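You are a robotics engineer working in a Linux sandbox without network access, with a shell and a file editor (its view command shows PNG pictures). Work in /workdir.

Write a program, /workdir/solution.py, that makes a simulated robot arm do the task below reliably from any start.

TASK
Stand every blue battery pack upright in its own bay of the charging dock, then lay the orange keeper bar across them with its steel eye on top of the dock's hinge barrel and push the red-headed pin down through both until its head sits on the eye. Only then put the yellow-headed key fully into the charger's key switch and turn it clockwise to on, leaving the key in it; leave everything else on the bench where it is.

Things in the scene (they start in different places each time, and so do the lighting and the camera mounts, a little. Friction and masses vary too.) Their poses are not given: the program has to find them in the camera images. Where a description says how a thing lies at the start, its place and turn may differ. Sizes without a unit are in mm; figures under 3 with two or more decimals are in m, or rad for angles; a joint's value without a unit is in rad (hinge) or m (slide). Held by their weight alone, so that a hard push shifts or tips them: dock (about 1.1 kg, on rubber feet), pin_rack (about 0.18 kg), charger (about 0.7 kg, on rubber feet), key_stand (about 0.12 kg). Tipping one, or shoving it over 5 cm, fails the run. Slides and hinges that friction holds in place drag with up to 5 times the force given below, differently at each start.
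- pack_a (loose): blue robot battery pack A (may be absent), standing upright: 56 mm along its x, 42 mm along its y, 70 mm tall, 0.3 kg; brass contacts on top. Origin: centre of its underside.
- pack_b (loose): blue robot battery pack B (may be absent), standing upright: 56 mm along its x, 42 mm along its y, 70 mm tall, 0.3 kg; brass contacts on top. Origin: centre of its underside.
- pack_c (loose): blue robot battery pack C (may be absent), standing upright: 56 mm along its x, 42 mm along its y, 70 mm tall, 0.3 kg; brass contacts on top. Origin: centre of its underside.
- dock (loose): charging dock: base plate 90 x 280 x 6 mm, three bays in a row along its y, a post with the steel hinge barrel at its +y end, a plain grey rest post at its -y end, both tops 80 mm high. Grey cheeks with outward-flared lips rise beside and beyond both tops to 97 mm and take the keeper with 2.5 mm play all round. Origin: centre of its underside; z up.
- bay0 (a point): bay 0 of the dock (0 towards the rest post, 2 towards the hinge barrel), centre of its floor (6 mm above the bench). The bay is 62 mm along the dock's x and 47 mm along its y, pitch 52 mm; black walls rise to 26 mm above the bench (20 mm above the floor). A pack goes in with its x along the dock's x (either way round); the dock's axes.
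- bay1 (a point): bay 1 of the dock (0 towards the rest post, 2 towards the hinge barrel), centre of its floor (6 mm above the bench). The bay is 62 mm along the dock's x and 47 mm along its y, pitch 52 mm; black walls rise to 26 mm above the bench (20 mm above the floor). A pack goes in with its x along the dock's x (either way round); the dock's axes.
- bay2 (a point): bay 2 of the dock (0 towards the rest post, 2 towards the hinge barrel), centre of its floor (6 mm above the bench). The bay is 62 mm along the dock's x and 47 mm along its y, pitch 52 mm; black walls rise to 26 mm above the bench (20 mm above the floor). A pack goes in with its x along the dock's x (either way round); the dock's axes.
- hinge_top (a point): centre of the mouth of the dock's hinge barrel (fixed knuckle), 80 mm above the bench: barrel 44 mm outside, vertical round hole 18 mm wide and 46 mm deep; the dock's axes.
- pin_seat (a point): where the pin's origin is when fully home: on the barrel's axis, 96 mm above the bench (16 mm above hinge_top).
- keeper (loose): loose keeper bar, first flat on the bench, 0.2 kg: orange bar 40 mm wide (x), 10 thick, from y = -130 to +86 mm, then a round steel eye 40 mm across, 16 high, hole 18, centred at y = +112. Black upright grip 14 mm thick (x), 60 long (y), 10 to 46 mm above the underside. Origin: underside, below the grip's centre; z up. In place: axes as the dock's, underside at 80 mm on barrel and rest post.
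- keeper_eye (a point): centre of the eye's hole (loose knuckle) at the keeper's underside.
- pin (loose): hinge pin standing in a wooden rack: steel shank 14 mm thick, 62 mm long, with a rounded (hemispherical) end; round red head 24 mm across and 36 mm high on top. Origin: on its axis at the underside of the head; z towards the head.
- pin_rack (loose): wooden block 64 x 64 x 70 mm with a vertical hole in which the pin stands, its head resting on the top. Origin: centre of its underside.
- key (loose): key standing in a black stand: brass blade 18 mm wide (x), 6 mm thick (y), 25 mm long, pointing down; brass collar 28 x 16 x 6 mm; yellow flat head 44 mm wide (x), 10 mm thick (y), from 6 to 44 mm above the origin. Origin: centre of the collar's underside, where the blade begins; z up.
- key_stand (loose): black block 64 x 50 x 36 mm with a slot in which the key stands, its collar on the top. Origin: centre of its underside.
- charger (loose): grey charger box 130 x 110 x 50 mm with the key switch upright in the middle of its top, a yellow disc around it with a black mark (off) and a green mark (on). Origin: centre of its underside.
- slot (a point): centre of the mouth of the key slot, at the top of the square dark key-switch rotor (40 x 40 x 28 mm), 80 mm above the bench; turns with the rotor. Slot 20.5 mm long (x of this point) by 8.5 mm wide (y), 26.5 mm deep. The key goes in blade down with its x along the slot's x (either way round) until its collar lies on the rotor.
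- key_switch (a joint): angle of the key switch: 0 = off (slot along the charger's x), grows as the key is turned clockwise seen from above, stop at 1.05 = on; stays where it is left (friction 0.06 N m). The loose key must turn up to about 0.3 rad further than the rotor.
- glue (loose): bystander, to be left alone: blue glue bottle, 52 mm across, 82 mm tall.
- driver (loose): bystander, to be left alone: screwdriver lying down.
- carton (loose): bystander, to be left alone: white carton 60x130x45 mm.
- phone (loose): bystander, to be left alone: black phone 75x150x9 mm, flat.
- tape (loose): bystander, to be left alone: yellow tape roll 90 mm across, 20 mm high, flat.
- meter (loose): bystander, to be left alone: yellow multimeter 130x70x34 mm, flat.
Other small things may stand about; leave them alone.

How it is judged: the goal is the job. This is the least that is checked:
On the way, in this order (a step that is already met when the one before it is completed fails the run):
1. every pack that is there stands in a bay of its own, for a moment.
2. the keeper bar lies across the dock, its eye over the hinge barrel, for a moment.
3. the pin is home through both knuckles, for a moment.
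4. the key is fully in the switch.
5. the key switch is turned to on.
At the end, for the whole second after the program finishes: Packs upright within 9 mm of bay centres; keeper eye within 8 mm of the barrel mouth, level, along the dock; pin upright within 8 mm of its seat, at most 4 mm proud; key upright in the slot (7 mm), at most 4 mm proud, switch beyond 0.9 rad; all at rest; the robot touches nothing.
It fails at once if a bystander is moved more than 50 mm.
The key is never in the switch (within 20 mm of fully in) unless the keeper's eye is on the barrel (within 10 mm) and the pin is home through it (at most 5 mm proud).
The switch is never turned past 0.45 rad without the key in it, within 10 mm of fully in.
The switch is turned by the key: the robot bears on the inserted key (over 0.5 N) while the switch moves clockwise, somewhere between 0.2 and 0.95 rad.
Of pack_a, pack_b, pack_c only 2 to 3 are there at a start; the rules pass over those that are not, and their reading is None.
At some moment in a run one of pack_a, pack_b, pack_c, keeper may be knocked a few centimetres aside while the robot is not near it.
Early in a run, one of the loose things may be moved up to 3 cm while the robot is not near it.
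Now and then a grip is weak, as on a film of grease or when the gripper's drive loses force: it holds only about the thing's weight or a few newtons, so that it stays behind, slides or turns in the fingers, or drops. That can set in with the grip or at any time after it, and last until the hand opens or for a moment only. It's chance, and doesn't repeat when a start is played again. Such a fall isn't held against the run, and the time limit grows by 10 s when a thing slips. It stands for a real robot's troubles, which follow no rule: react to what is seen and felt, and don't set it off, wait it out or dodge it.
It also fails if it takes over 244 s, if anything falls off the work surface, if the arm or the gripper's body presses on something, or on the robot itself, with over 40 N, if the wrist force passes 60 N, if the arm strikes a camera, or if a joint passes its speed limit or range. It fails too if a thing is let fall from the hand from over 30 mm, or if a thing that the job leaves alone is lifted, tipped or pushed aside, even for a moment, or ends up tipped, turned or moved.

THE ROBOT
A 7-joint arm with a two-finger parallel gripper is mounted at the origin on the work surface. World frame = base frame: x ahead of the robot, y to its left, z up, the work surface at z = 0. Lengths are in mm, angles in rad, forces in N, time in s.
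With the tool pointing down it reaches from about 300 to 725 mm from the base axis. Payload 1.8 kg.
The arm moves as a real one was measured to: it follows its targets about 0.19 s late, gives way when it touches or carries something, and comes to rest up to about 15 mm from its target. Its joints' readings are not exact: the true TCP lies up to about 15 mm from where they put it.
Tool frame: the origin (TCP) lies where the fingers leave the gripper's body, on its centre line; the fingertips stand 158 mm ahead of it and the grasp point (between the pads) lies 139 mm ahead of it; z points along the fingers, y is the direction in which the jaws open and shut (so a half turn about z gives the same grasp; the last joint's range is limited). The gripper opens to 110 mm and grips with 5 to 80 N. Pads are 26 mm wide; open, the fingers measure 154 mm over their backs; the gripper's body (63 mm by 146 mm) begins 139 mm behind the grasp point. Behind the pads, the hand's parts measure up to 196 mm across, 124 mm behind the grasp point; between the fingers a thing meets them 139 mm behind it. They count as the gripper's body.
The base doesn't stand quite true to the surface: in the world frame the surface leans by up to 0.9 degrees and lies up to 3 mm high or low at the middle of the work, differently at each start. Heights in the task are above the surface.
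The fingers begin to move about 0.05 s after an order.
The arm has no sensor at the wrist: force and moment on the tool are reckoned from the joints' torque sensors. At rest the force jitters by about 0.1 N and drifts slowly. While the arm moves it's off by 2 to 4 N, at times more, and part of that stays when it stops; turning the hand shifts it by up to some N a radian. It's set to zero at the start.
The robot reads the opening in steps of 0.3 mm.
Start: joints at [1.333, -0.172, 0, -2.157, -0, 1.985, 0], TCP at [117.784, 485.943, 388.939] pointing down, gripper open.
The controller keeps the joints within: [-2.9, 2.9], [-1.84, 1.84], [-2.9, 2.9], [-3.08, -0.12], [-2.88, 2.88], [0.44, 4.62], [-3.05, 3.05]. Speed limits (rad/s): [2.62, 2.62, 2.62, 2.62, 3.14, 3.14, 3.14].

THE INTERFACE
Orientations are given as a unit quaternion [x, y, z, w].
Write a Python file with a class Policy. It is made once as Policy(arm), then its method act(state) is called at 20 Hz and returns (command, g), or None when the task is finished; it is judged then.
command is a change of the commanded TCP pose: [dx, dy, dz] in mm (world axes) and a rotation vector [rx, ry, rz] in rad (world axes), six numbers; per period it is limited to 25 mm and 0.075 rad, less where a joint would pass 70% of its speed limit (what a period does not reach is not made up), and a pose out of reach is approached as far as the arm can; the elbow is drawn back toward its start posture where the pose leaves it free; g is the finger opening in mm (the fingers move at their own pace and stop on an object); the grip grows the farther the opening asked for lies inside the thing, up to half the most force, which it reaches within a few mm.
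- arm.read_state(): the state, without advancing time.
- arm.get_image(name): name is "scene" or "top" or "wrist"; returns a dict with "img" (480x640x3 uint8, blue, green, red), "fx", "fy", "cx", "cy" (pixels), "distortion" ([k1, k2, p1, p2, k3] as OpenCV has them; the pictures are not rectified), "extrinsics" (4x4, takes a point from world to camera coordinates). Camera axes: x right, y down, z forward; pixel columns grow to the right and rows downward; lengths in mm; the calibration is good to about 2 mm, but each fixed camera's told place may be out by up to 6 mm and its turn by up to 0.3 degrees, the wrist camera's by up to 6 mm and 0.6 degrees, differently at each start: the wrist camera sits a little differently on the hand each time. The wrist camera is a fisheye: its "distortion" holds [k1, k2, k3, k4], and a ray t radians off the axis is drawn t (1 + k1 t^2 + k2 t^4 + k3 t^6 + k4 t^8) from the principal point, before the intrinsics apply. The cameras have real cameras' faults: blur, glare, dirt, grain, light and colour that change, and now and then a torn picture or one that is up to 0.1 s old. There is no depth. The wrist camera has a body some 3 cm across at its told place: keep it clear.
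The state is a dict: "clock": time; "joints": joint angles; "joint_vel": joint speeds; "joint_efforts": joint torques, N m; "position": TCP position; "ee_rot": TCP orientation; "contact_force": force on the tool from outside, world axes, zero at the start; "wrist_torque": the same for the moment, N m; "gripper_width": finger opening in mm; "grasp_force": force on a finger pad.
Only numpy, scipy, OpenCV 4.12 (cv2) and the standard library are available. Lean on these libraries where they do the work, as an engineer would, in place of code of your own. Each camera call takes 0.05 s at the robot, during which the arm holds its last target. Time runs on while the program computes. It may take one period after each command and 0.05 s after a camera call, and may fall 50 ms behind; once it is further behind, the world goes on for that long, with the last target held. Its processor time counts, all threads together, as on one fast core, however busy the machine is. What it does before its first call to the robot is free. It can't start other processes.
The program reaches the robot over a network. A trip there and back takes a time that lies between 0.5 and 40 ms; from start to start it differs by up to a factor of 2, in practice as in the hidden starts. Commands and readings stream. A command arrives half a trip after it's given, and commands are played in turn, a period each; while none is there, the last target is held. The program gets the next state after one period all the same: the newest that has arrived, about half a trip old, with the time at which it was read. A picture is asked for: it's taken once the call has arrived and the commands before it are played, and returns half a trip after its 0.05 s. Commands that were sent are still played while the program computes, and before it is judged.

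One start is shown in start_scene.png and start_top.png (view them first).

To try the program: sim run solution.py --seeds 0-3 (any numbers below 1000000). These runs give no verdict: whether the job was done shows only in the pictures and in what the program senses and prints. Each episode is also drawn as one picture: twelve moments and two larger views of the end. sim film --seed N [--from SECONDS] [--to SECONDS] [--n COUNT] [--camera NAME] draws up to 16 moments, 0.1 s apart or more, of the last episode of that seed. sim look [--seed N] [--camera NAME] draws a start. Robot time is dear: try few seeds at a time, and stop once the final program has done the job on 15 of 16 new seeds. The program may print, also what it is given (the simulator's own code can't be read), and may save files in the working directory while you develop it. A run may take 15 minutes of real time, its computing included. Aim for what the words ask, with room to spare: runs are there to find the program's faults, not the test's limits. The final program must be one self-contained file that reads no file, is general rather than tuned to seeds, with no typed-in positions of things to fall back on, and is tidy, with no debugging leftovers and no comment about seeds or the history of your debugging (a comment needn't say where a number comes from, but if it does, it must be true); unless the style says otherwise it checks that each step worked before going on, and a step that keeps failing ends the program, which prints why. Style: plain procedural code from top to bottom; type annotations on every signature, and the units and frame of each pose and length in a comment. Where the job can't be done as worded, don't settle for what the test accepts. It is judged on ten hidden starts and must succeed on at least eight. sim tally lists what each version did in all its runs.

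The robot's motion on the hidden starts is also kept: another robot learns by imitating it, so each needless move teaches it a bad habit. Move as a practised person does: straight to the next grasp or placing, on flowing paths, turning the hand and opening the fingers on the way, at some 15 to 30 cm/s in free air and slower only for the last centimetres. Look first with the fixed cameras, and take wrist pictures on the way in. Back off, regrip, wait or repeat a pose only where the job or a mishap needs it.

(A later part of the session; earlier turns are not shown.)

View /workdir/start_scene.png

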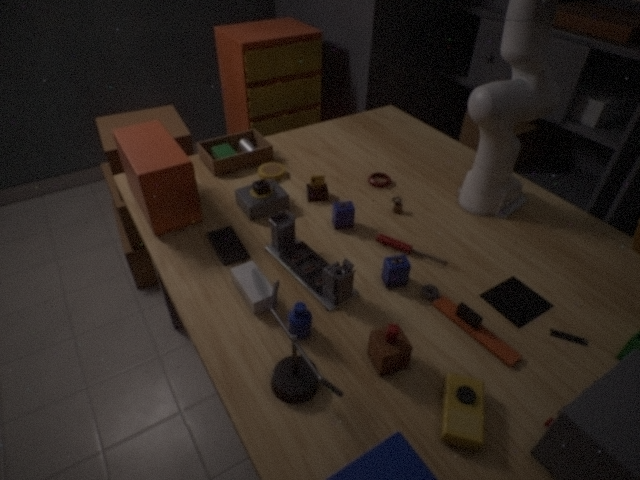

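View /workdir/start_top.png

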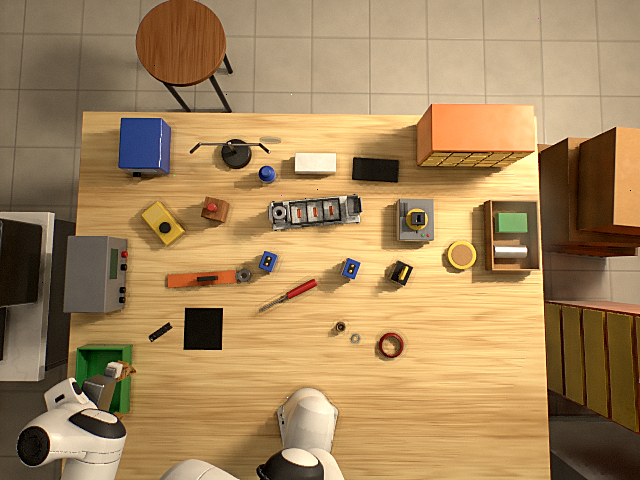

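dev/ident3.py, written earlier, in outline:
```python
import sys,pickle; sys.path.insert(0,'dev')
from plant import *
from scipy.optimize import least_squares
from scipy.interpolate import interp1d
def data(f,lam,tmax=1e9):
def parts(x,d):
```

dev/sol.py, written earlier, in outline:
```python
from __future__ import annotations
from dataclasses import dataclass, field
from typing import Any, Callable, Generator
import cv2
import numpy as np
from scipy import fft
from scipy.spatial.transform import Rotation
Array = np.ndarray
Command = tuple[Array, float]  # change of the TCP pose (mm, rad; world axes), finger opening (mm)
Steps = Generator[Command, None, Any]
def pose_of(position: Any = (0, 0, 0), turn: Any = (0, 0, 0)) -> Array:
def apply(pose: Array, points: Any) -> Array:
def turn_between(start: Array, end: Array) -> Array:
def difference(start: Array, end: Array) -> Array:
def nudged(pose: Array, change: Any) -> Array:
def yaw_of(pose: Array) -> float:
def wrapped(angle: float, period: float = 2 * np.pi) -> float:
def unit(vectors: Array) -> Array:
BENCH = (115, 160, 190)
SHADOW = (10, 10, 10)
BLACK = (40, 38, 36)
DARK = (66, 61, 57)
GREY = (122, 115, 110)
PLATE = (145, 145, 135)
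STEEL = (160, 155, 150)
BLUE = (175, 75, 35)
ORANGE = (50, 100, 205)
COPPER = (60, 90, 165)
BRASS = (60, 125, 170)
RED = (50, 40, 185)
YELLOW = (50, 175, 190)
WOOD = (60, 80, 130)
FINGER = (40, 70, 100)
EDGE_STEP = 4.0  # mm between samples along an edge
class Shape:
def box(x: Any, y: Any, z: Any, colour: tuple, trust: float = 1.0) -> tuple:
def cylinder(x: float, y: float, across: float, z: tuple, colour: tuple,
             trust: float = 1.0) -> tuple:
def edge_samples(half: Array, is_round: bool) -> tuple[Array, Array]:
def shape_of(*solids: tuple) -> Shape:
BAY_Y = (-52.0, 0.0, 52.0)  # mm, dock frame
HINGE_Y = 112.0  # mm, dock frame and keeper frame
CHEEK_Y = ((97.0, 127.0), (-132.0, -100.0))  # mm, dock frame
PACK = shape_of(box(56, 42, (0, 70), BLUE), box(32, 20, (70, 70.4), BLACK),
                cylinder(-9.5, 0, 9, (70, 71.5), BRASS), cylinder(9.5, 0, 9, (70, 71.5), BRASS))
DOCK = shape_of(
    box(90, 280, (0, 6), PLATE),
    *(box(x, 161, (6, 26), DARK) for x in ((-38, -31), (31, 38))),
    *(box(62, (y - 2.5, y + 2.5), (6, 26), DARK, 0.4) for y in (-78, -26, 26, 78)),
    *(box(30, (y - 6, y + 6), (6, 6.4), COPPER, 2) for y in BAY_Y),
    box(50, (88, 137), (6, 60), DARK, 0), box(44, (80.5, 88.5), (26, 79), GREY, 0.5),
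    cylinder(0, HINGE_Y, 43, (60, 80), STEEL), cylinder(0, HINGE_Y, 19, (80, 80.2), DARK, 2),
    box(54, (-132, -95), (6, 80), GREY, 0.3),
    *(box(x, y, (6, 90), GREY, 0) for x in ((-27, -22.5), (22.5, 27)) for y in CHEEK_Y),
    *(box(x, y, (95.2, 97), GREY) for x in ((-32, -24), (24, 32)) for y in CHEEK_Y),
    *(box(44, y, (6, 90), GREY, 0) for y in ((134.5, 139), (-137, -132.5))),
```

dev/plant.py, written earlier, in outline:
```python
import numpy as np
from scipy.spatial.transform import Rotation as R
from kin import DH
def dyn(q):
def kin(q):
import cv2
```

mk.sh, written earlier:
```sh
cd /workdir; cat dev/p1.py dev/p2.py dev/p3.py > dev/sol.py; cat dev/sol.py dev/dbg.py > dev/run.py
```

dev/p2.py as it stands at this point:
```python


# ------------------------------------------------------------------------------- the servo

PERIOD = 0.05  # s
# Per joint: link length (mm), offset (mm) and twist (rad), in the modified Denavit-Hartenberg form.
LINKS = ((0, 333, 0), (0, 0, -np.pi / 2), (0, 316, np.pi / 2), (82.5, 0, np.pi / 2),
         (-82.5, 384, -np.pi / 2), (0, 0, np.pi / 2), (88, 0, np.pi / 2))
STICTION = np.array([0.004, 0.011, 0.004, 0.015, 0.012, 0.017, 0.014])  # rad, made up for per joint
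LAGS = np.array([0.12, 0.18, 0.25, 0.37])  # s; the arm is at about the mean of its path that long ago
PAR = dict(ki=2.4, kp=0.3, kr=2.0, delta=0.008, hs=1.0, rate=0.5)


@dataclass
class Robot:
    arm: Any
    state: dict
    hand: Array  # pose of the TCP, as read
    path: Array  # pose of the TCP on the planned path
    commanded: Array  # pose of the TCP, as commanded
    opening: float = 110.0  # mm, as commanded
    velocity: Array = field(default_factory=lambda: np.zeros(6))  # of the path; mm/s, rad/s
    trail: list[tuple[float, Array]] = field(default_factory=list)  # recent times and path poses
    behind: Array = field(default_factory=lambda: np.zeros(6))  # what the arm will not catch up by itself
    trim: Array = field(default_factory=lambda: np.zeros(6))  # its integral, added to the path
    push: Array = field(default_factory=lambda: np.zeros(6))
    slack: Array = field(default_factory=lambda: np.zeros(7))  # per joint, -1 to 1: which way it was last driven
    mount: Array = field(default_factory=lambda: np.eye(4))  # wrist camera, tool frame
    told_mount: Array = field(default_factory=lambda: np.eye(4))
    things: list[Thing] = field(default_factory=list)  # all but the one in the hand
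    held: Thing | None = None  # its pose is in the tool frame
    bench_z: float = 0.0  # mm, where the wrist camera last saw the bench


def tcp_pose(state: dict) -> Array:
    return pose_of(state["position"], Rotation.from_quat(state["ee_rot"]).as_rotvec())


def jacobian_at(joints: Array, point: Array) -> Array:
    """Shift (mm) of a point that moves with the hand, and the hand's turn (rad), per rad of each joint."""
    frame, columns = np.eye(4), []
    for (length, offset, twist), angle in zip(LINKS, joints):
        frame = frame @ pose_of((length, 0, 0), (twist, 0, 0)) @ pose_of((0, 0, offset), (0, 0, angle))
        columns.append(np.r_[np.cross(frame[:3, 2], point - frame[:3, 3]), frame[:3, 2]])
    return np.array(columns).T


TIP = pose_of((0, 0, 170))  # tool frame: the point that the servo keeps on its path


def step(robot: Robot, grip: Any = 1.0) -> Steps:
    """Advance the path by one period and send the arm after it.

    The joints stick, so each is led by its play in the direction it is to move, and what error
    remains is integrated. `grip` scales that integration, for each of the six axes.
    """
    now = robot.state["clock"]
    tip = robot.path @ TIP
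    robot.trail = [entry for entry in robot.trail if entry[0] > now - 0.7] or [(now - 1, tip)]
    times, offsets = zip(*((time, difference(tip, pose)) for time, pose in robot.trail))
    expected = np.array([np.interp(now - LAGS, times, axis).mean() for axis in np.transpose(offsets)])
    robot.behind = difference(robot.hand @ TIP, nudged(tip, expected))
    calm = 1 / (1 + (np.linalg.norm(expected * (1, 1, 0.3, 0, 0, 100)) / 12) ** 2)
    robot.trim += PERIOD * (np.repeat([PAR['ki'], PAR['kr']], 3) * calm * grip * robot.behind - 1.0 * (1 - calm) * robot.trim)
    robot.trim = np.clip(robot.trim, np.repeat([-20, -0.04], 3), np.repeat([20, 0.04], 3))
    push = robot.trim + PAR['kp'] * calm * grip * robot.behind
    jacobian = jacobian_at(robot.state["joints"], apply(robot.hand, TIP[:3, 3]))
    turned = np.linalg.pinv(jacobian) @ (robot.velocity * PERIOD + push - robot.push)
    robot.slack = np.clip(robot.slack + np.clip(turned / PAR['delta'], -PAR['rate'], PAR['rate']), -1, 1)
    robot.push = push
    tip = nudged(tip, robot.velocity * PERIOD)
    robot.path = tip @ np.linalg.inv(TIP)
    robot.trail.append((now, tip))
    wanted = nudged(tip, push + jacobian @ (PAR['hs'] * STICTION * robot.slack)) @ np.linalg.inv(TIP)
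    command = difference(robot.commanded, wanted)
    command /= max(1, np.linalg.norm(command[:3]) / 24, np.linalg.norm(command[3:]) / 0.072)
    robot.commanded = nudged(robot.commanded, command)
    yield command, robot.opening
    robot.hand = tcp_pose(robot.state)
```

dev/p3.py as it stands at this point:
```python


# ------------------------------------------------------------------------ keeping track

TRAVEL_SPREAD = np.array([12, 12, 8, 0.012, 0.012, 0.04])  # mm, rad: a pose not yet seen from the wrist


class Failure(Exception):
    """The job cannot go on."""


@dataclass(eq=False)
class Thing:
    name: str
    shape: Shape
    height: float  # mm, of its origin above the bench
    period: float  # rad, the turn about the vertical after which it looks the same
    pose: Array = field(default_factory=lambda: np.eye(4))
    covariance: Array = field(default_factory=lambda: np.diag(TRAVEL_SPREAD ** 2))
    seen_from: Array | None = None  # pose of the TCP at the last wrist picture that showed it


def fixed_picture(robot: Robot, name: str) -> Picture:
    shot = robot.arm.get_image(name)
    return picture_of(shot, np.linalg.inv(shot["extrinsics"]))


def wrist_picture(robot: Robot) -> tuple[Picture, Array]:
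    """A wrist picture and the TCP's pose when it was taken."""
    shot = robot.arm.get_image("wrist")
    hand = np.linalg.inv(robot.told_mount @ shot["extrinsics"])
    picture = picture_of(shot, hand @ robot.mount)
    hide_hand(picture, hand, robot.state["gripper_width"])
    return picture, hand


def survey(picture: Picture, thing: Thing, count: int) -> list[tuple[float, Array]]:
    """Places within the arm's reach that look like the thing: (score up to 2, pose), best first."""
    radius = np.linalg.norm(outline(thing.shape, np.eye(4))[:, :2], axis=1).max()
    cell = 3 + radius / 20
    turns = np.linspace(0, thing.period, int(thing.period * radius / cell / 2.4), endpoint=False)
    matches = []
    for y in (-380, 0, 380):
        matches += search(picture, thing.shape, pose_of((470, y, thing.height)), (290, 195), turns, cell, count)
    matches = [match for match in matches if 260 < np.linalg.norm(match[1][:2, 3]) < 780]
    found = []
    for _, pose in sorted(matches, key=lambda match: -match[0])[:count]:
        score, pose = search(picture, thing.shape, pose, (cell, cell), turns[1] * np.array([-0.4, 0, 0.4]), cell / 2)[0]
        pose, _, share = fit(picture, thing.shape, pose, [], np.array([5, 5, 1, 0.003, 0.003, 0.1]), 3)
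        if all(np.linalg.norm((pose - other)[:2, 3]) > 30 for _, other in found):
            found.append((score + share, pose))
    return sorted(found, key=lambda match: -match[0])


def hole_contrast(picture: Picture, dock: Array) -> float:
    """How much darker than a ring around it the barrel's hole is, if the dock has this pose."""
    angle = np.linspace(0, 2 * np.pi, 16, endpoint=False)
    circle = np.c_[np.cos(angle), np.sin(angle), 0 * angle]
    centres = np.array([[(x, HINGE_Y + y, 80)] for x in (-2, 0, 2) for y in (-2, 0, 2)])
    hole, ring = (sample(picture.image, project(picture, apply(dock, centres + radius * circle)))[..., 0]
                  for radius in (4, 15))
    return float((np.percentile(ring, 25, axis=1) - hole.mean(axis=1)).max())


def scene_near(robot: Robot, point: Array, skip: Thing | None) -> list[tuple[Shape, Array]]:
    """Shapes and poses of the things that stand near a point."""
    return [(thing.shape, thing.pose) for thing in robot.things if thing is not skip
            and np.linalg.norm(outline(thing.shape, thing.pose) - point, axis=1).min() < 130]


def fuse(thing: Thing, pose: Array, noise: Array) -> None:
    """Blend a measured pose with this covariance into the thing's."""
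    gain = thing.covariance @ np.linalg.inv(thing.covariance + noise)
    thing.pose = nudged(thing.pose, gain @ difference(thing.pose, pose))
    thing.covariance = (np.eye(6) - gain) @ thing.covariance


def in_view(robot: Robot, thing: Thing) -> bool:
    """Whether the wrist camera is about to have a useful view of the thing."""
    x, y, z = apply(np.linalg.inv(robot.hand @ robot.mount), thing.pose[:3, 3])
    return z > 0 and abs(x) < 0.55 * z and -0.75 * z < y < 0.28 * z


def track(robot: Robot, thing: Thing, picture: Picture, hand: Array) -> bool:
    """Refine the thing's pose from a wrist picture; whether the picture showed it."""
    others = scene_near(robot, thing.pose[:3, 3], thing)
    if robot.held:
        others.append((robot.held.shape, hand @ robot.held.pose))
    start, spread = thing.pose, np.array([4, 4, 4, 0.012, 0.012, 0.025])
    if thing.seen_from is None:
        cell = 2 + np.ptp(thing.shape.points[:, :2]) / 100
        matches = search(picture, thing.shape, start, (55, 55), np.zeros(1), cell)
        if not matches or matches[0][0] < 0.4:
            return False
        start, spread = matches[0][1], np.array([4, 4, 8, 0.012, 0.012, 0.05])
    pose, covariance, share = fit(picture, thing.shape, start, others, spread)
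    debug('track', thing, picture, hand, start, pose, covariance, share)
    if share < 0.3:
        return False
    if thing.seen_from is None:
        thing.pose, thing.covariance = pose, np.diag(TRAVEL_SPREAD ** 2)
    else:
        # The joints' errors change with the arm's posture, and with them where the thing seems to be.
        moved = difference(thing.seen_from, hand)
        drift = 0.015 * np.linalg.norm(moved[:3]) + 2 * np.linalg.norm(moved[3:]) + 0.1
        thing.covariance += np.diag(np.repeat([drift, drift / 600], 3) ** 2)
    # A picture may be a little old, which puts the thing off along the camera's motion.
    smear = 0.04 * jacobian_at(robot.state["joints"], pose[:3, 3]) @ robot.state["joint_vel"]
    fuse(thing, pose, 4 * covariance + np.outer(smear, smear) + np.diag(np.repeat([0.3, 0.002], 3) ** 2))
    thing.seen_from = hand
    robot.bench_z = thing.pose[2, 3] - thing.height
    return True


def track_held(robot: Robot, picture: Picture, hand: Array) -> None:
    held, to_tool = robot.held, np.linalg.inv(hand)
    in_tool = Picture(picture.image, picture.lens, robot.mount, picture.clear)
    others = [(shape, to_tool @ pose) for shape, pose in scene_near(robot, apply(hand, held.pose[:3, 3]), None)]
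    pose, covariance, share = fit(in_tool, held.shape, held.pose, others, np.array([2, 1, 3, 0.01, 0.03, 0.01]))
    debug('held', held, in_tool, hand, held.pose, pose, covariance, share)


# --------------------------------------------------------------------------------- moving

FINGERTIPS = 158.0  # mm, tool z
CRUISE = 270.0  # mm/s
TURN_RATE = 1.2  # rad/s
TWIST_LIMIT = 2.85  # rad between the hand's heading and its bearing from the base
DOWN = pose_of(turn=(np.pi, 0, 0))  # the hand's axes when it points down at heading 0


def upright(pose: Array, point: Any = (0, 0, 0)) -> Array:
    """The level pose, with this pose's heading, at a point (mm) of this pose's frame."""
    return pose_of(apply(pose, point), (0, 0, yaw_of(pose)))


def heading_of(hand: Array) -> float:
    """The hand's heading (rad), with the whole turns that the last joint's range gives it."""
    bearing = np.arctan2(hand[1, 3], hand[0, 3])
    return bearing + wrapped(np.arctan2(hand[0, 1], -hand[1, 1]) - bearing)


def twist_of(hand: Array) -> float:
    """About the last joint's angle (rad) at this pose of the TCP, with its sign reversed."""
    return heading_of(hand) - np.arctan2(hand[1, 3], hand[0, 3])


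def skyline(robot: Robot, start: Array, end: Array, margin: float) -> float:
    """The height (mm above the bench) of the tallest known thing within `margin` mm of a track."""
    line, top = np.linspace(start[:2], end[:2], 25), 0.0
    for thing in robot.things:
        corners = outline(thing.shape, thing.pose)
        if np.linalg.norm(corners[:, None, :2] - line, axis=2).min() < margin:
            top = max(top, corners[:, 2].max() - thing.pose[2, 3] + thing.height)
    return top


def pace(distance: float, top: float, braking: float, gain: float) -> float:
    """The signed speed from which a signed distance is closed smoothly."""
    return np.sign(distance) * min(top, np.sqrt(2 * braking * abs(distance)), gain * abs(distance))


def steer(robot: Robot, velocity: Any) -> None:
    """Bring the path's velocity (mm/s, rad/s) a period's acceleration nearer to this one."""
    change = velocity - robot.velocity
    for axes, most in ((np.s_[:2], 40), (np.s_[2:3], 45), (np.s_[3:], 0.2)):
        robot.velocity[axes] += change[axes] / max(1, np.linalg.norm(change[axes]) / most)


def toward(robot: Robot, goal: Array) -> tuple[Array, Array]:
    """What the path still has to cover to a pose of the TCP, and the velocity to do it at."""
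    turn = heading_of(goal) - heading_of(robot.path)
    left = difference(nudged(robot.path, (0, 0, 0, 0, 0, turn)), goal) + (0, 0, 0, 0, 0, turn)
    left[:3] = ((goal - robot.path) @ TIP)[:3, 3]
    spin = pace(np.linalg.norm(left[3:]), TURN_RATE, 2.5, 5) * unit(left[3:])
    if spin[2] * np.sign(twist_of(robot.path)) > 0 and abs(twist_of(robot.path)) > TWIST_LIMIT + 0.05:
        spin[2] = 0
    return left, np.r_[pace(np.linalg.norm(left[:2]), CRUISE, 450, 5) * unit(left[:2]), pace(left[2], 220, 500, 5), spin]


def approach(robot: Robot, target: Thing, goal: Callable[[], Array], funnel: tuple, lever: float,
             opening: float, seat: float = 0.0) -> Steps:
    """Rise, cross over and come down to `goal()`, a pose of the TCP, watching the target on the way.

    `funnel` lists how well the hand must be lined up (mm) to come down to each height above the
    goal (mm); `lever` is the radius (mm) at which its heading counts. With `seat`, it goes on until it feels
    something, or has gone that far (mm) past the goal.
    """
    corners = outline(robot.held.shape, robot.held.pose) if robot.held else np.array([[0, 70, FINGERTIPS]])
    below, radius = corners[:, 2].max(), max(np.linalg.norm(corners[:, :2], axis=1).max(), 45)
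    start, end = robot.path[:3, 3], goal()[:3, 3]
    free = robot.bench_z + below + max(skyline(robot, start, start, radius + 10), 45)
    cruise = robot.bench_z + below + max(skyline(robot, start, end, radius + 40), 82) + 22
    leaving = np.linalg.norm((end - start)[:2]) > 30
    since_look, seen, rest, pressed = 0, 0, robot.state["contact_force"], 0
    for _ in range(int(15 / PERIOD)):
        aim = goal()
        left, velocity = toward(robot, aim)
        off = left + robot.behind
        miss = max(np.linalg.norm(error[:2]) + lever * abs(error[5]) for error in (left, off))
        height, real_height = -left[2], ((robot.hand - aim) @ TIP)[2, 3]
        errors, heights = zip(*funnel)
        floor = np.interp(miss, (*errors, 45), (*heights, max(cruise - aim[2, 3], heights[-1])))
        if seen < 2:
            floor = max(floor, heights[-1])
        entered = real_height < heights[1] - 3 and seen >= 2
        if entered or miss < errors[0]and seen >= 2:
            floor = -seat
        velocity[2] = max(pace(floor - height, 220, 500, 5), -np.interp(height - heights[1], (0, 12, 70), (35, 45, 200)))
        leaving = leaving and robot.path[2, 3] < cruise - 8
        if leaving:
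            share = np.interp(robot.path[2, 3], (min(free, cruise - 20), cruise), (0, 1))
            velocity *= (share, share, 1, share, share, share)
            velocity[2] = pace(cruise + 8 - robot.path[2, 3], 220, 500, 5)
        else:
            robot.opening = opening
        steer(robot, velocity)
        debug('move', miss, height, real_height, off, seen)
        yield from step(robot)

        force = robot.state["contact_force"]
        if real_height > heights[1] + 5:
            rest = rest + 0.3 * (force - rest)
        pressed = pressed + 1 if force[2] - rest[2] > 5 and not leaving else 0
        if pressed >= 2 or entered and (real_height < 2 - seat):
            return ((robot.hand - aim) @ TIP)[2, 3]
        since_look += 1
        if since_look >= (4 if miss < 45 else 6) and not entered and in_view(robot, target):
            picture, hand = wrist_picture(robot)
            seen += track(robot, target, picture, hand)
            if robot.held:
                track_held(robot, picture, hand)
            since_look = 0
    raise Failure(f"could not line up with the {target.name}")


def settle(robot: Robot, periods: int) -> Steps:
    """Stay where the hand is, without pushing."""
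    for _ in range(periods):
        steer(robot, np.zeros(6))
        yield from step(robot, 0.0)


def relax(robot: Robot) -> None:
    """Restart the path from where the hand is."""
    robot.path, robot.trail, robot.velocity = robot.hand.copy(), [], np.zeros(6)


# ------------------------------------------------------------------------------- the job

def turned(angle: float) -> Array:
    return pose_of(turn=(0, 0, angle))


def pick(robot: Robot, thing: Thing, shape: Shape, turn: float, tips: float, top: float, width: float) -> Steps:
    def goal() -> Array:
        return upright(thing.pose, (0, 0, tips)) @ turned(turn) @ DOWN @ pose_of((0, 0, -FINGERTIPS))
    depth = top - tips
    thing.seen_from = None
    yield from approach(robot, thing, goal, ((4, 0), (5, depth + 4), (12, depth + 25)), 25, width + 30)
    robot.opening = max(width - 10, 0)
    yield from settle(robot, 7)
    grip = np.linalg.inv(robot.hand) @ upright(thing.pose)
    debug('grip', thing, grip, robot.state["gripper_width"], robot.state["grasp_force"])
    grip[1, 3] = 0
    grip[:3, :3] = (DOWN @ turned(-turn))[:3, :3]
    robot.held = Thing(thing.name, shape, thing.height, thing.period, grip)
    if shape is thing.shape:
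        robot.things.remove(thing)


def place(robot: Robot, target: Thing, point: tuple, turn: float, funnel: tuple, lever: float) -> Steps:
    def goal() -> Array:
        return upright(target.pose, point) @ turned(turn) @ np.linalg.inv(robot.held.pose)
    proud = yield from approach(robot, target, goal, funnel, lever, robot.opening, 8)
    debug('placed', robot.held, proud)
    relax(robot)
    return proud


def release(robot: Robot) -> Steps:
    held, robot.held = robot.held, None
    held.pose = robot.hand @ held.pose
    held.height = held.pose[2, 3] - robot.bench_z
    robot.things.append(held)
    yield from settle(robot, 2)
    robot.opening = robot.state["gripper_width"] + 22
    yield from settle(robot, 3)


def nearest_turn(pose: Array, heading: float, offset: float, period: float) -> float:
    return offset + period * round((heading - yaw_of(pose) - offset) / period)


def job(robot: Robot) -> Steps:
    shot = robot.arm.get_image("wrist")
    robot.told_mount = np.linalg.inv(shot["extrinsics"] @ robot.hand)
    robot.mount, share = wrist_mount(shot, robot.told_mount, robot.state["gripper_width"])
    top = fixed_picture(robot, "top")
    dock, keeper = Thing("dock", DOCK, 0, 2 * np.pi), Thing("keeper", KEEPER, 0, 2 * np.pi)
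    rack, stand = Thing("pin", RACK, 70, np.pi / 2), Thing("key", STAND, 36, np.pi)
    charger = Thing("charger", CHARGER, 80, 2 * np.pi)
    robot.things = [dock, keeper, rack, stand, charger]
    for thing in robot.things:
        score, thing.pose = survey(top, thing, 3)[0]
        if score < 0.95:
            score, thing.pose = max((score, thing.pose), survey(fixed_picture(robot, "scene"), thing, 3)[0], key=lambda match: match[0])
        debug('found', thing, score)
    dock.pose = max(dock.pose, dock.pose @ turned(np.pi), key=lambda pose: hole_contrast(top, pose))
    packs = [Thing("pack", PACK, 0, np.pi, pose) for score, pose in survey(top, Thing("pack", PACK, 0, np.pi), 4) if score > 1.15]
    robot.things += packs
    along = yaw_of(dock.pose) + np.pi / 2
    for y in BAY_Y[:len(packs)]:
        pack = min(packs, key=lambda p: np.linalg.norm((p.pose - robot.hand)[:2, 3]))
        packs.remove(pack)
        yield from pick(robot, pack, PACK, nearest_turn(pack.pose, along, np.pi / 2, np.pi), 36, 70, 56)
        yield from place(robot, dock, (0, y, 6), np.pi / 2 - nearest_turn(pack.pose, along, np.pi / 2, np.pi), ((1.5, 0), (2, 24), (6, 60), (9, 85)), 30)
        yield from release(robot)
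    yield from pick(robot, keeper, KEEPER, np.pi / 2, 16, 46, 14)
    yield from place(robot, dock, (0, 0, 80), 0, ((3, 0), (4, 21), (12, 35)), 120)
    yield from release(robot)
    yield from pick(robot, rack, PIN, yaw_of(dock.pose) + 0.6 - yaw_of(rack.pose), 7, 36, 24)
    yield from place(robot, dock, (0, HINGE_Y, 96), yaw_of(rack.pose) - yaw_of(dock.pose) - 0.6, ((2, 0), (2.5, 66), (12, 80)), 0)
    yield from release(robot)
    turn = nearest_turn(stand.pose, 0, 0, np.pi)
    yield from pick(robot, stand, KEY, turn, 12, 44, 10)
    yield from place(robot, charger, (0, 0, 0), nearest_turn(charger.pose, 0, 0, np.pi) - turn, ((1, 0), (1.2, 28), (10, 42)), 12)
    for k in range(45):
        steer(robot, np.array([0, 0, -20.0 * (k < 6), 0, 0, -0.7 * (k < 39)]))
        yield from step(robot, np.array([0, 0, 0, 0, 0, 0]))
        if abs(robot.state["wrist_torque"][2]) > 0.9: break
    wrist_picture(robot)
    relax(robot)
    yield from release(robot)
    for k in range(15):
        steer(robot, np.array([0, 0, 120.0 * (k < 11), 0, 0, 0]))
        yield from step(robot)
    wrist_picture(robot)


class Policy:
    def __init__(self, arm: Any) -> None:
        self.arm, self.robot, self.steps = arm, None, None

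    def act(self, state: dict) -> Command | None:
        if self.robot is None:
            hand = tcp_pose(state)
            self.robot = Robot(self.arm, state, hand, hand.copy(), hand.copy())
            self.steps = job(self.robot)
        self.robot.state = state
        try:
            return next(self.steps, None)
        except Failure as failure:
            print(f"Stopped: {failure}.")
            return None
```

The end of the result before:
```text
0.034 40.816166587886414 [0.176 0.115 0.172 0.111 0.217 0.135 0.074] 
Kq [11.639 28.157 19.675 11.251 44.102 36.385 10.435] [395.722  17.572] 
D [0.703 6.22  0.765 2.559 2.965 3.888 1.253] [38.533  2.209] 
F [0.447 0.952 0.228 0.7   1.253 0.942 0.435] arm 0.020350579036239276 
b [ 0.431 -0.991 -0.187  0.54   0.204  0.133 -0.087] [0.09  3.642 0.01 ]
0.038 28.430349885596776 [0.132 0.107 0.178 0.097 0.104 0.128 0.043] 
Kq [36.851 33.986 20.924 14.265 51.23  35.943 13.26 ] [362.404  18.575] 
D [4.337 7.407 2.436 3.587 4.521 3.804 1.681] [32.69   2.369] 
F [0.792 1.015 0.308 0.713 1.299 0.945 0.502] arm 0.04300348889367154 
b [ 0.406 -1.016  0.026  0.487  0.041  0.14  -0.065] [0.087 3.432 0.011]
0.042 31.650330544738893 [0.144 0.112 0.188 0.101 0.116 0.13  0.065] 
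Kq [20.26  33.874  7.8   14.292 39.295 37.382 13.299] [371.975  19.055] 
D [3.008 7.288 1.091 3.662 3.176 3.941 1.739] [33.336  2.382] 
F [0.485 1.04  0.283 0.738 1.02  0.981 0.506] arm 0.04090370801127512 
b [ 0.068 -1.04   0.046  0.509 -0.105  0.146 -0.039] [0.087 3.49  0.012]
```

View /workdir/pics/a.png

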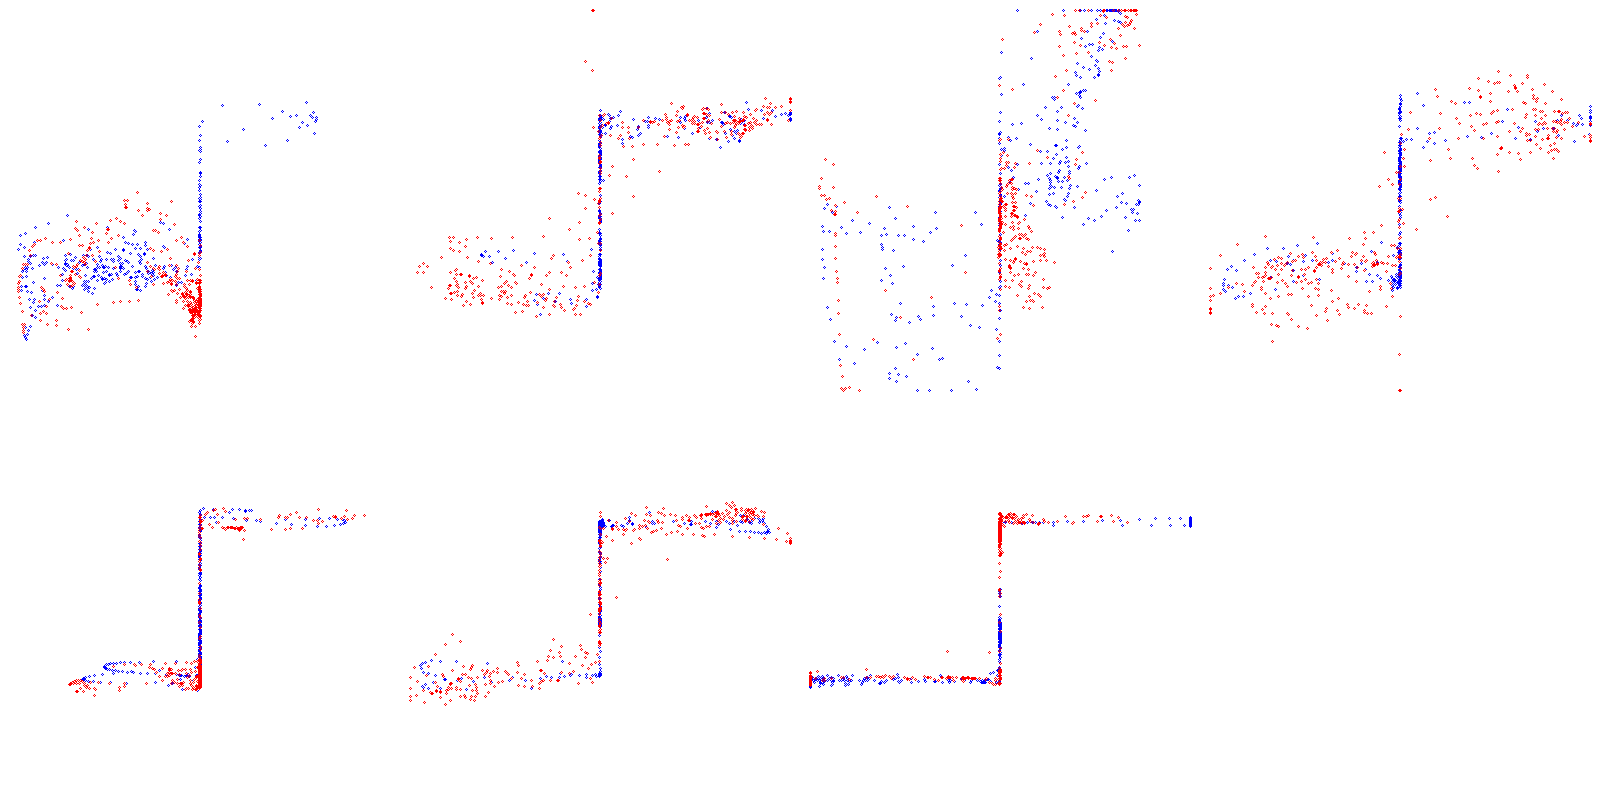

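```bash
cd /workdir; export OMP_NUM_THREADS=1 OPENBLAS_NUM_THREADS=1; cat > dev/ident4.py <<'E'
import sys; sys.path.insert(0,'dev')
from ident3 import *
import ident3
KQ=np.array([40,30,50,25,35,25,10.]); DQ=np.array([4,6,5,5,3,2,1.])
def shift(d,off):
    J=d['J0'].copy(); z=J[:,3:,6]; J[:,:3]+=np.cross(J[:,3:],(z*off)[:,:,None],axis=1); return J
def full(y): return np.r_[np.log(KQ*y[0]),y[1],y[2],np.log(DQ+y[3:10]),y[10],y[11],y[12:19],y[19],y[20:27],y[27],y[28],.01]
def r2(y,DS):
    for d in DS: d['J']=shift(d,y[29])
    return np.r_[res(full(y),DS)[:-16],y[3:10]*.5]
y0=np.r_[1,400,15,np.zeros(7),37,2,np.ones(7)*.8,.1,np.zeros(7),.08,3,0]
if __name__=='__main__':
  for lam in (.037,.039,.041):
    DS=[data('data/survey.pkl',lam),data('data/run_25879.pkl',lam)]
    for d in DS: d['J0']=d['J']
    s=least_squares(r2,y0,args=(DS,),loss='soft_l1',f_scale=.2,max_nfev=30,x_scale=np.r_[1,300,10,np.ones(7),30,1,np.ones(7),.1,np.ones(7),.02,1,.1]); y=s.x
    print(lam,s.cost,np.sqrt((s.fun[:-7].reshape(-1,7)**2).mean(0)),'\nK',y[:3],'Dv',y[3:10],y[10:12],'\nF',y[12:19],y[19],'\nb',y[20:27],y[27:])
E
python3 dev/ident4.py
```

```text
0.037 19.543800378928726 [0.093 0.122 0.137 0.079 0.113 0.082 0.043] 
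K [  0.799 381.977  13.3  ] Dv [ 0.614  0.001 -1.614 -0.461 -0.541  0.005  0.027] [35.943  1.738] 
F [0.618 1.059 0.538 0.791 0.72  0.493 0.329] 0.022806691322820496 
b [ 0.456 -0.912 -0.132  0.368  0.044  0.097 -0.051] [ 0.085  3.486 -0.092]
0.039 19.92587461260295 [0.112 0.126 0.139 0.081 0.087 0.084 0.045] 
K [  0.783 376.158  13.435] Dv [ 0.975 -0.105 -0.429 -0.39  -0.498 -0.057  0.038] [34.762  1.761] 
F [0.598 1.065 0.502 0.794 0.687 0.487 0.327] 0.024742891167977944 
b [ 0.258 -0.902  0.112  0.36  -0.002  0.099 -0.042] [ 0.083  3.436 -0.092]
0.041 26.14722352169456 [0.149 0.131 0.158 0.087 0.102 0.096 0.064] 
K [  0.711 376.181  13.472] Dv [ 0.597 -0.546 -0.365 -0.723 -0.855 -0.272 -0.036] [34.942  1.765] 
F [0.576 1.047 0.49  0.782 0.628 0.452 0.313] 0.02072505322725684 
b [ 0.083 -0.881  0.309  0.357 -0.043  0.104 -0.036] [ 0.083  3.425 -0.096]
```

```bash
cd /workdir; export OMP_NUM_THREADS=1 OPENBLAS_NUM_THREADS=1; python3 - <<'E'
s=open('dev/p2.py').read()
a=s.index('STICTION ='); b=s.index('@dataclass')
s=s[:a]+'''# The arm acts as if its joints and its flange hung on springs and dampers from their targets, against
# dry friction. These figures were fitted to recorded moves; they are in N, m, s and rad.
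JOINT_SPRINGS = np.array([32, 24, 40, 20, 28, 20, 8])
FLANGE_SPRINGS = np.repeat([380, 13.4], 3)
JOINT_DAMPERS = np.array([4.5, 6, 4.5, 4.6, 2.5, 2, 1])
FLANGE_DAMPERS = np.repeat([36, 1.75], 3)
FRICTION = np.array([0.6, 1.05, 0.5, 0.8, 0.7, 0.5, 0.33])
ELBOW_RETURN = 0.75  # 1/s
FLANGE = np.array([0, 0, -83.5])  # mm, tool frame
PAR = dict(ki=2.4, kp=0.3, kr=2.0, delta=0.003, hs=0.9, rate=0.7, lag=0.1, visc=1, delay=0.11, null=1, calm=12, leak=1.0)


'''+s[b:]
a=s.index('    expected = np.array(')
s=s[:a]+'''    lags = PAR['delay'] + PAR['lag'] * np.array([0.3, 0.8, 1.2, 1.7])
    expected = np.array([np.interp(now - lags, times, axis).mean() for axis in np.transpose(offsets)])
    robot.behind = difference(robot.hand @ TIP, nudged(tip, expected))
    calm = 1 / (1 + (np.linalg.norm(expected * (1, 1, 0.3, 0, 0, 100)) / PAR['calm']) ** 2)
    robot.trim += PERIOD * (np.repeat([PAR['ki'], PAR['kr']], 3) * calm * grip * robot.behind - PAR['leak'] * (1 - calm) * robot.trim)
    robot.trim = np.clip(robot.trim, np.repeat([-20, -0.04], 3), np.repeat([20, 0.04], 3))
    push = robot.trim + PAR['kp'] * calm * grip * robot.behind

    joints = robot.state["joints"]
    at_tip = jacobian_at(joints, apply(robot.hand, TIP[:3, 3]))
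    at_flange = jacobian_at(joints, apply(robot.hand, FLANGE)) / np.repeat([1000, 1], 3)[:, None]
    stiffness = np.diag(JOINT_SPRINGS) + at_flange.T * FLANGE_SPRINGS @ at_flange
    damping = np.diag(JOINT_DAMPERS) + at_flange.T * FLANGE_DAMPERS @ at_flange
    inverse = np.linalg.pinv(at_tip)
    speeds = inverse @ robot.velocity - PAR['null'] * (np.eye(7) - inverse @ at_tip)[2] * joints[2] * ELBOW_RETURN
    turned = speeds * PERIOD + inverse @ (push - robot.push)
    robot.slack = np.clip(robot.slack + np.clip(turned / PAR['delta'], -PAR['rate'], PAR['rate']), -1, 1)
    robot.push = push
    torque = (PAR['hs'] * FRICTION * robot.slack + PAR['visc'] * (damping - PAR['lag'] * stiffness) @ speeds
              + at_flange[2] * robot.load + np.array([0,-.9,0,.36,0,.1,0]) * PAR.get('b',0))

    tip = nudged(tip, robot.velocity * PERIOD)
    robot.path = tip @ np.linalg.inv(TIP)
    robot.trail.append((now, tip))
    wanted = nudged(tip, push + at_tip @ np.linalg.solve(stiffness, torque)) @ np.linalg.inv(TIP)
'''+s[s.index('    command = difference(robot.commanded'):]
s=s.replace("    bench_z: float","    load: float = 0.0  # N, the weight in the hand\n    bench_z: float")
open('dev/p2.py','w').write(s)
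s=open('dev/p3.py').read()
a=s.index('    since_look, seen, rest'); b=s.index('def settle(')
s=s[:a]+'''    since_look, seen, rest, pressed, waited, entered = 99, 0, robot.state["contact_force"], 0, 0.0, False
    seen_at = np.inf
    errors, heights = zip(*funnel)
    mouth = heights[0]
    for _ in range(int(15 / PERIOD)):
        aim = goal()
        left, velocity = toward(robot, aim)
        off = left + robot.behind
        miss = np.linalg.norm(off[:2]) + lever * abs(off[5])
        height, real_height = -left[2], ((robot.hand - aim) @ TIP)[2, 3]
        floor = np.interp(miss, (*errors, 45), (*heights, max(cruise - aim[2, 3], heights[-1])))
        if seen < 2:
            floor = max(floor, heights[-1])
        waited += PERIOD * (height < mouth + 6)
        entered = entered or (height < mouth + 4 and seen >= 2 and miss < errors[0] * (1 + waited))
        if entered:
            velocity[2] = pace(-seat - height, PAR['vin'], 500, 5)
        else:
            most = np.interp(height - mouth, (0, PAR['hslow'], 70), (PAR['vin'], PAR['vin'] + 10, 200))
            velocity[2] = -np.clip(pace(height - floor + 8 * (floor < mouth + 1), most, 500, 5), 0, most)
            if miss < errors[-1] and seen >= 2:
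                velocity[2] = min(velocity[2], -pace(height - mouth, 15, 500, 5))
        leaving = leaving and robot.path[2, 3] < cruise - 8
        if leaving:
            share = np.interp(robot.path[2, 3], (min(free, cruise - 20), cruise), (0, 1))
            velocity *= (share, share, 1, share, share, share)
            velocity[2] = pace(cruise + 8 - robot.path[2, 3], 220, 500, 5)
        else:
            robot.opening = opening
        steer(robot, velocity)
        debug('move', miss, height, real_height, off, seen)
        yield from step(robot)

        force = robot.state["contact_force"]
        if real_height > mouth + 3:
            rest = rest + 0.3 * (force - rest)
        pressed = pressed + 1 if force[2] - rest[2] > 5 and not leaving else 0
        if pressed >= 2 or entered and (real_height < 2 - seat):
            return ((robot.hand - aim) @ TIP)[2, 3]
        since_look += 1
        due = since_look >= 5 if seen < 2 else (since_look >= 6 and seen_at > mouth + 30 and real_height < min(seen_at - 20, mouth + 45))
        if due and not entered and not leaving and np.linalg.norm(left[:2]) < 170 and in_view(robot, target, aim):
            picture, hand = wrist_picture(robot)
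            if track(robot, target, picture, hand):
                seen, seen_at = seen + 1, real_height
            if robot.held:
                track_held(robot, picture, hand)
            since_look = 0
    raise Failure(f"could not line up with the {target.name}")


'''+s[b:]
a=s.index('def in_view('); b=s.index('def track(')
s=s[:a]+'''def in_view(robot: Robot, thing: Thing, aim: Array) -> bool:
    """Whether the wrist camera has a useful view of the thing, clear of the fingers."""
    x, y, z = apply(np.linalg.inv(robot.hand @ robot.mount), thing.pose[:3, 3])
    return (z > 0 and abs(x) < 0.55 * z and -0.75 * z < y < 0.1 * z) or np.linalg.norm((aim - robot.hand)[:2, 3]) < 60


'''+s[b:]
s=s.replace('((4, 0), (5, depth + 4), (12, depth + 25))','((4, depth + 2), (12, depth + 25))').replace('((1.5, 0), (2, 24), (6, 60), (9, 85))','((1.5, 23), (6, 50), (9, 85))').replace('((3, 0), (4, 21), (12, 35))','((4, 20), (12, 35))').replace('((2, 0), (2.5, 66), (12, 80))','((2, 65), (12, 80))').replace('((1, 0), (1.2, 28), (10, 42))','((1, 28), (10, 42))')
s=s.replace("    if shape is thing.shape:\n","    robot.load = {'pack': 3.0, 'keeper': 2.0, 'pin': 1.0, 'key': 0.4}[thing.name]\n    if shape is thing.shape:\n").replace("    held, robot.held = robot.held, None\n","    held, robot.held, robot.load = robot.held, None, 0.0\n")
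open('dev/p3.py','w').write(s)
s=open('dev/p2.py').read(); s=s.replace("leak=1.0)","leak=1.0, vin=35, hslow=12)"); open('dev/p2.py','w').write(s)
E
sh dev/mk.sh
cat > dev/t5.py <<'E'
import sys; sys.path.insert(0,'dev')
import sol; from sol import *
from plant import dyn,kin,ikstep
from multiprocessing import Pool
np.set_printoptions(precision=2,suppress=True,linewidth=170)
def trial(a):
    seed,par=a; PAR.update(par); rng=np.random.default_rng(seed)
    F=FRICTION*rng.uniform(.8,1.25,7); b=np.array([.3,-.9,0,.36,0,.1,-.05])*rng.uniform(0,1.5,7); pay=rng.choice([0,3.]); dl=int(rng.integers(8,11))
    def spot(lo,hi):
        az=rng.uniform(-.7,.6); rad=rng.uniform(lo,hi); return pose_of((rad*np.cos(az),rad*np.sin(az),0),(0,0,rng.uniform(0,1.8)))
    T=spot(380,650)@pose_of((0,0,195))@DOWN; G=spot(420,720)
    az=np.arctan2(T[1,3],T[0,3]); q=np.array([az,.2,0,-2.1,0,2.3,az-yaw_of(T)])
    for _ in range(12): q=ikstep(q,T,.5)
    W=dict(q=q.copy(),v=np.zeros(7),t=0,qc=q.copy(),hist=[q.copy()]*15,extra=0,n=0)
    def st():
        T=kin(W['q'])[0]; return dict(clock=W['t'],joints=W['q'].copy(),position=T[:3,3]*1000,ee_rot=Rotation.from_matrix(T[:3,:3]).as_quat(),contact_force=np.zeros(3))
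    def adv(q0,q1,n):
        T,J,M=dyn(W['q']); J[:3]+=np.cross(J[3:].T,T[:3,2]*-.0835).T; M+=np.eye(7)*.03
        K=np.diag(JOINT_SPRINGS)+J.T*FLANGE_SPRINGS@J; D=np.diag(JOINT_DAMPERS)+J.T*FLANGE_DAMPERS@J; A=M/.01+D+K*.005; v=W['v']
        for i in range(n):
            W['hist'].append(q0+(q1-q0)*(i+.5)/n); r=M@v/.01+K@(W['hist'][-1-dl]-W['q'])-b-J[2]*pay*1.15; v=v.copy()
            for it in range(6):
                for j in range(7):
                    f=r[j]-A[j]@v+A[j,j]*v[j]; v[j]=np.sign(f)*max(abs(f)-F[j],0)/A[j,j]
            W['q']=W['q']+v*.01; W['t']+=.01
        W['v']=v
    r=Robot(None,st(),T,T.copy(),T.copy()); r.load=pay; C=T.copy()
    th=Thing('x',PACK,0,1,nudged(G,np.r_[rng.normal(0,12,2),0,0,0,0]))
    def wp(robot): adv(W['qc'],W['qc'],7); return None,None
    def tr(robot,t,p,h): W['n']+=1; t.pose=nudged(G,np.r_[rng.normal(0,1.5/W['n']**1.5,3),0,0,0]); return True
    sol.wrist_picture=wp; sol.track=tr; sol.debug=lambda *a:0
    kind=seed%2; zg,fun=((200,((1.5,23),(6,50),(9,85))),(250,((1,28),(10,42))))[kind]
    goal=lambda: th.pose@pose_of((0,0,zg))@DOWN
    out=[]; cm=[]
    try:
      for c,_ in approach(r,th,goal,fun,20,50,3):
        C=nudged(C,c); qn=ikstep(W['qc'],C,.038); adv(W['qc'],qn,5); W['qc']=qn; r.state=st(); cm.append(c[:3])
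        e=difference(goal()@TIP,tcp_pose(r.state)@TIP); out.append((e[2],np.linalg.norm(e[:2]),np.degrees(np.linalg.norm(e[3:]))))
    except Failure: pass
    out=np.array(out); out=out[out[:,0].argmax():][::-1]; m=fun[0][1]
    return [np.interp(z,out[:,0],out[:,1]) for z in (m+15,m-3,m-15)]+[out[0,2],W['t'],np.sqrt((np.diff(cm,2,axis=0)**2).mean())]
base=dict(PAR,b=0)
def ev(P,ch,n=24):
    o=np.array(P.map(trial,[(s,dict(base,**ch)) for s in range(n)])); print(ch,o.mean(0),o.max(0),flush=True); return o
if __name__=='__main__':
  with Pool(4) as P:
    for ch in eval(sys.argv[1]): ev(P,ch)
E
python3 dev/t5.py "[{},dict(hs=0,visc=0),dict(visc=0),dict(null=0),dict(b=1),dict(hs=.7),dict(hs=1.05),dict(ki=1.5),dict(ki=3.5),dict(kp=0),dict(kp=.6),dict(delta=.001),dict(delta=.008),dict(kr=.7),dict(kr=3.5),dict(calm=25),dict(calm=6),dict(leak=0),dict(delay=.08),dict(delay=.14),dict(hslow=25),dict(vin=25)]"
```

```text
{} [61.85 61.57 43.78  0.22  2.91  1.18] [326.46 326.46 254.94   0.6    4.91   1.44]
{'hs': 0, 'visc': 0} [49.93 46.53 20.06  0.54  3.33  0.65] [285.66 285.66  78.06   1.05   4.91   0.9 ]
{'visc': 0} [57.77 56.94 38.58  0.27  3.    1.02] [312.3  312.3  215.33   0.72   4.96   1.33]
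{'null': 0} [61.97 61.67 43.88  0.24  2.96  1.17] [326.46 326.46 254.98   0.51   5.16   1.44]
{'b': 1} [64.67 64.44 29.7   0.21  2.91  1.23] [326.41 326.41 188.61   0.62   4.91   1.53]
{'hs': 0.7} [59.3  59.01 43.28  0.29  2.94  1.08] [312.53 312.53 248.11   0.58   4.86   1.33]
{'hs': 1.05} [64.25 63.84 43.89  0.17  2.88  1.3 ] [325.79 325.79 258.71   0.47   5.01   1.75]
{'ki': 1.5} [61.83 61.65 46.38  0.21  2.89  1.15] [326.6  326.6  264.7    0.49   4.64   1.41]
{'ki': 3.5} [63.08 62.69 40.74  0.22  2.93  1.19] [326.28 326.28 243.49   0.69   5.21   1.68]
{'kp': 0} [58.94 58.66 43.01  0.26  2.96  1.15] [326.69 326.69 250.65   0.81   5.06   1.49]
{'kp': 0.6} [64.75 64.51 44.56  0.19  2.89  1.37] [326.2  326.2  259.08   0.32   4.76   1.78]
{'delta': 0.001} [61.8  61.63 43.98  0.22  2.89  1.29] [326.45 326.45 256.68   0.45   4.96   1.88]
{'delta': 0.008} [62.99 62.75 43.42  0.22  2.94  1.1 ] [326.67 326.67 254.29   0.51   4.91   1.34]
{'kr': 0.7} [61.81 61.52 43.47  0.26  2.92  1.17] [326.46 326.46 255.1    0.49   4.96   1.42]
{'kr': 3.5} [61.87 61.59 43.78  0.19  2.91  1.2 ] [326.46 326.46 254.74   0.38   4.91   1.52]
{'calm': 25} [62.4  61.84 38.43  0.24  2.94  1.26] [325.12 325.12 239.78   0.61   5.01   1.93]
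{'calm': 6} [60.87 60.67 48.72  0.21  2.9   1.15] [326.92 326.92 268.1    0.48   4.96   1.41]
{'leak': 0} [59.89 59.73 40.29  0.22  2.92  1.15] [326.42 326.42 236.84   0.63   4.96   1.41]
{'delay': 0.08} [64.04 63.85 39.6   0.27  2.94  1.28] [325.71 325.71 240.05   0.74   5.01   1.67]
{'delay': 0.14} [61.69 61.14 46.91  0.19  2.9   1.15] [326.86 326.86 265.08   0.43   4.96   1.41]
{'hslow': 25} [61.79 61.43 43.75  0.21  2.97  1.14] [326.46 326.46 254.94   0.6    4.96   1.44]
{'vin': 25} [61.86 61.45 43.74  0.2   3.15  1.1 ] [326.46 326.46 254.94   0.57   5.36   1.38]
```

```bash
cd /workdir; export OMP_NUM_THREADS=1 OPENBLAS_NUM_THREADS=1; python3 - <<'E'
s=open('dev/p3.py').read()
s=s.replace("    leaving = np.linalg.norm((end","    cruise = max(cruise, end[2] + funnel[-1][1] + 10)\n    leaving = np.linalg.norm((end")
s=s.replace("(*heights, max(cruise - aim[2, 3], heights[-1]))","(*heights, cruise - end[2])")
open('dev/p3.py','w').write(s)
E
sh dev/mk.sh; python3 dev/t5.py "[{},dict(hs=0,visc=0),dict(visc=0),dict(null=0),dict(b=1),dict(hs=.7),dict(hs=1.05),dict(ki=1.5),dict(ki=3.5),dict(kp=0),dict(kp=.6),dict(delta=.001),dict(delta=.008),dict(kr=.7),dict(kr=3.5),dict(calm=25),dict(calm=6),dict(leak=0),dict(delay=.08),dict(delay=.14),dict(hslow=25),dict(vin=25)]"
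```

```text
{} [2.52 0.69 0.66 0.12 3.5  1.01] [12.2   2.64  1.14  0.33  5.08  1.28]
{'hs': 0, 'visc': 0} [3.63 1.47 1.51 0.35 3.87 0.59] [7.92 4.41 3.03 0.61 5.13 0.84]
{'visc': 0} [2.67 0.71 0.57 0.11 3.56 0.88] [10.    1.68  1.04  0.25  5.13  1.18]
{'null': 0} [3.35 0.99 0.9  0.14 3.53 1.01] [16.81  3.25  2.31  0.44  5.43  1.27]
{'b': 1} [2.21 0.71 0.61 0.12 3.51 1.09] [8.48 1.77 1.06 0.28 5.08 1.44]
{'hs': 0.7} [2.72 0.86 0.67 0.15 3.52 0.94] [11.88  2.56  1.5   0.34  5.08  1.24]
{'hs': 1.05} [3.1  0.89 0.71 0.1  3.47 1.07] [15.89  2.78  1.2   0.31  5.13  1.37]
{'ki': 1.5} [3.3  0.69 0.63 0.12 3.46 0.98] [16.57  1.65  1.45  0.38  5.08  1.28]
{'ki': 3.5} [2.67 1.09 1.12 0.1  3.52 1.06] [12.52  3.14  2.54  0.24  5.43  1.44]
{'kp': 0} [3.01 1.03 0.64 0.09 3.52 0.95] [16.19  2.71  1.61  0.22  5.08  1.22]
{'kp': 0.6} [2.68 1.02 0.59 0.12 3.53 1.21] [11.95  2.89  1.99  0.3   5.38  1.59]
{'delta': 0.001} [2.59 0.72 0.77 0.11 3.49 1.07] [12.26  2.72  1.98  0.2   5.08  1.47]
{'delta': 0.008} [2.67 0.92 0.82 0.12 3.51 0.96] [12.36  2.11  1.84  0.39  5.13  1.33]
{'kr': 0.7} [2.49 0.71 0.61 0.2  3.5  1.01] [12.28  2.75  1.08  0.35  5.08  1.26]
{'kr': 3.5} [2.56 0.72 0.77 0.1  3.49 1.02] [12.04  2.44  1.59  0.25  5.13  1.28]
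{'calm': 25} [3.37 0.72 0.65 0.12 3.49 1.07] [14.88  2.49  1.26  0.34  5.13  1.35]
{'calm': 6} [3.61 0.75 0.62 0.11 3.46 0.96] [16.88  2.1   1.2   0.28  5.08  1.25]
{'leak': 0} [2.27 0.67 0.6  0.11 3.5  1.03] [11.13  2.19  1.15  0.35  5.03  1.59]
{'delay': 0.08} [2.52 0.67 0.63 0.1  3.51 1.13] [14.25  1.97  1.39  0.22  5.13  1.68]
{'delay': 0.14} [4.11 0.83 0.6  0.1  3.48 0.96] [15.43  1.86  1.64  0.24  5.13  1.28]
{'hslow': 25} [2.47 0.73 0.42 0.11 3.59 1.  ] [12.2   2.52  1.06  0.33  5.23  1.25]
{'vin': 25} [3.09 0.73 0.31 0.07 3.9  0.94] [16.07  2.04  0.89  0.25  5.53  1.21]
```

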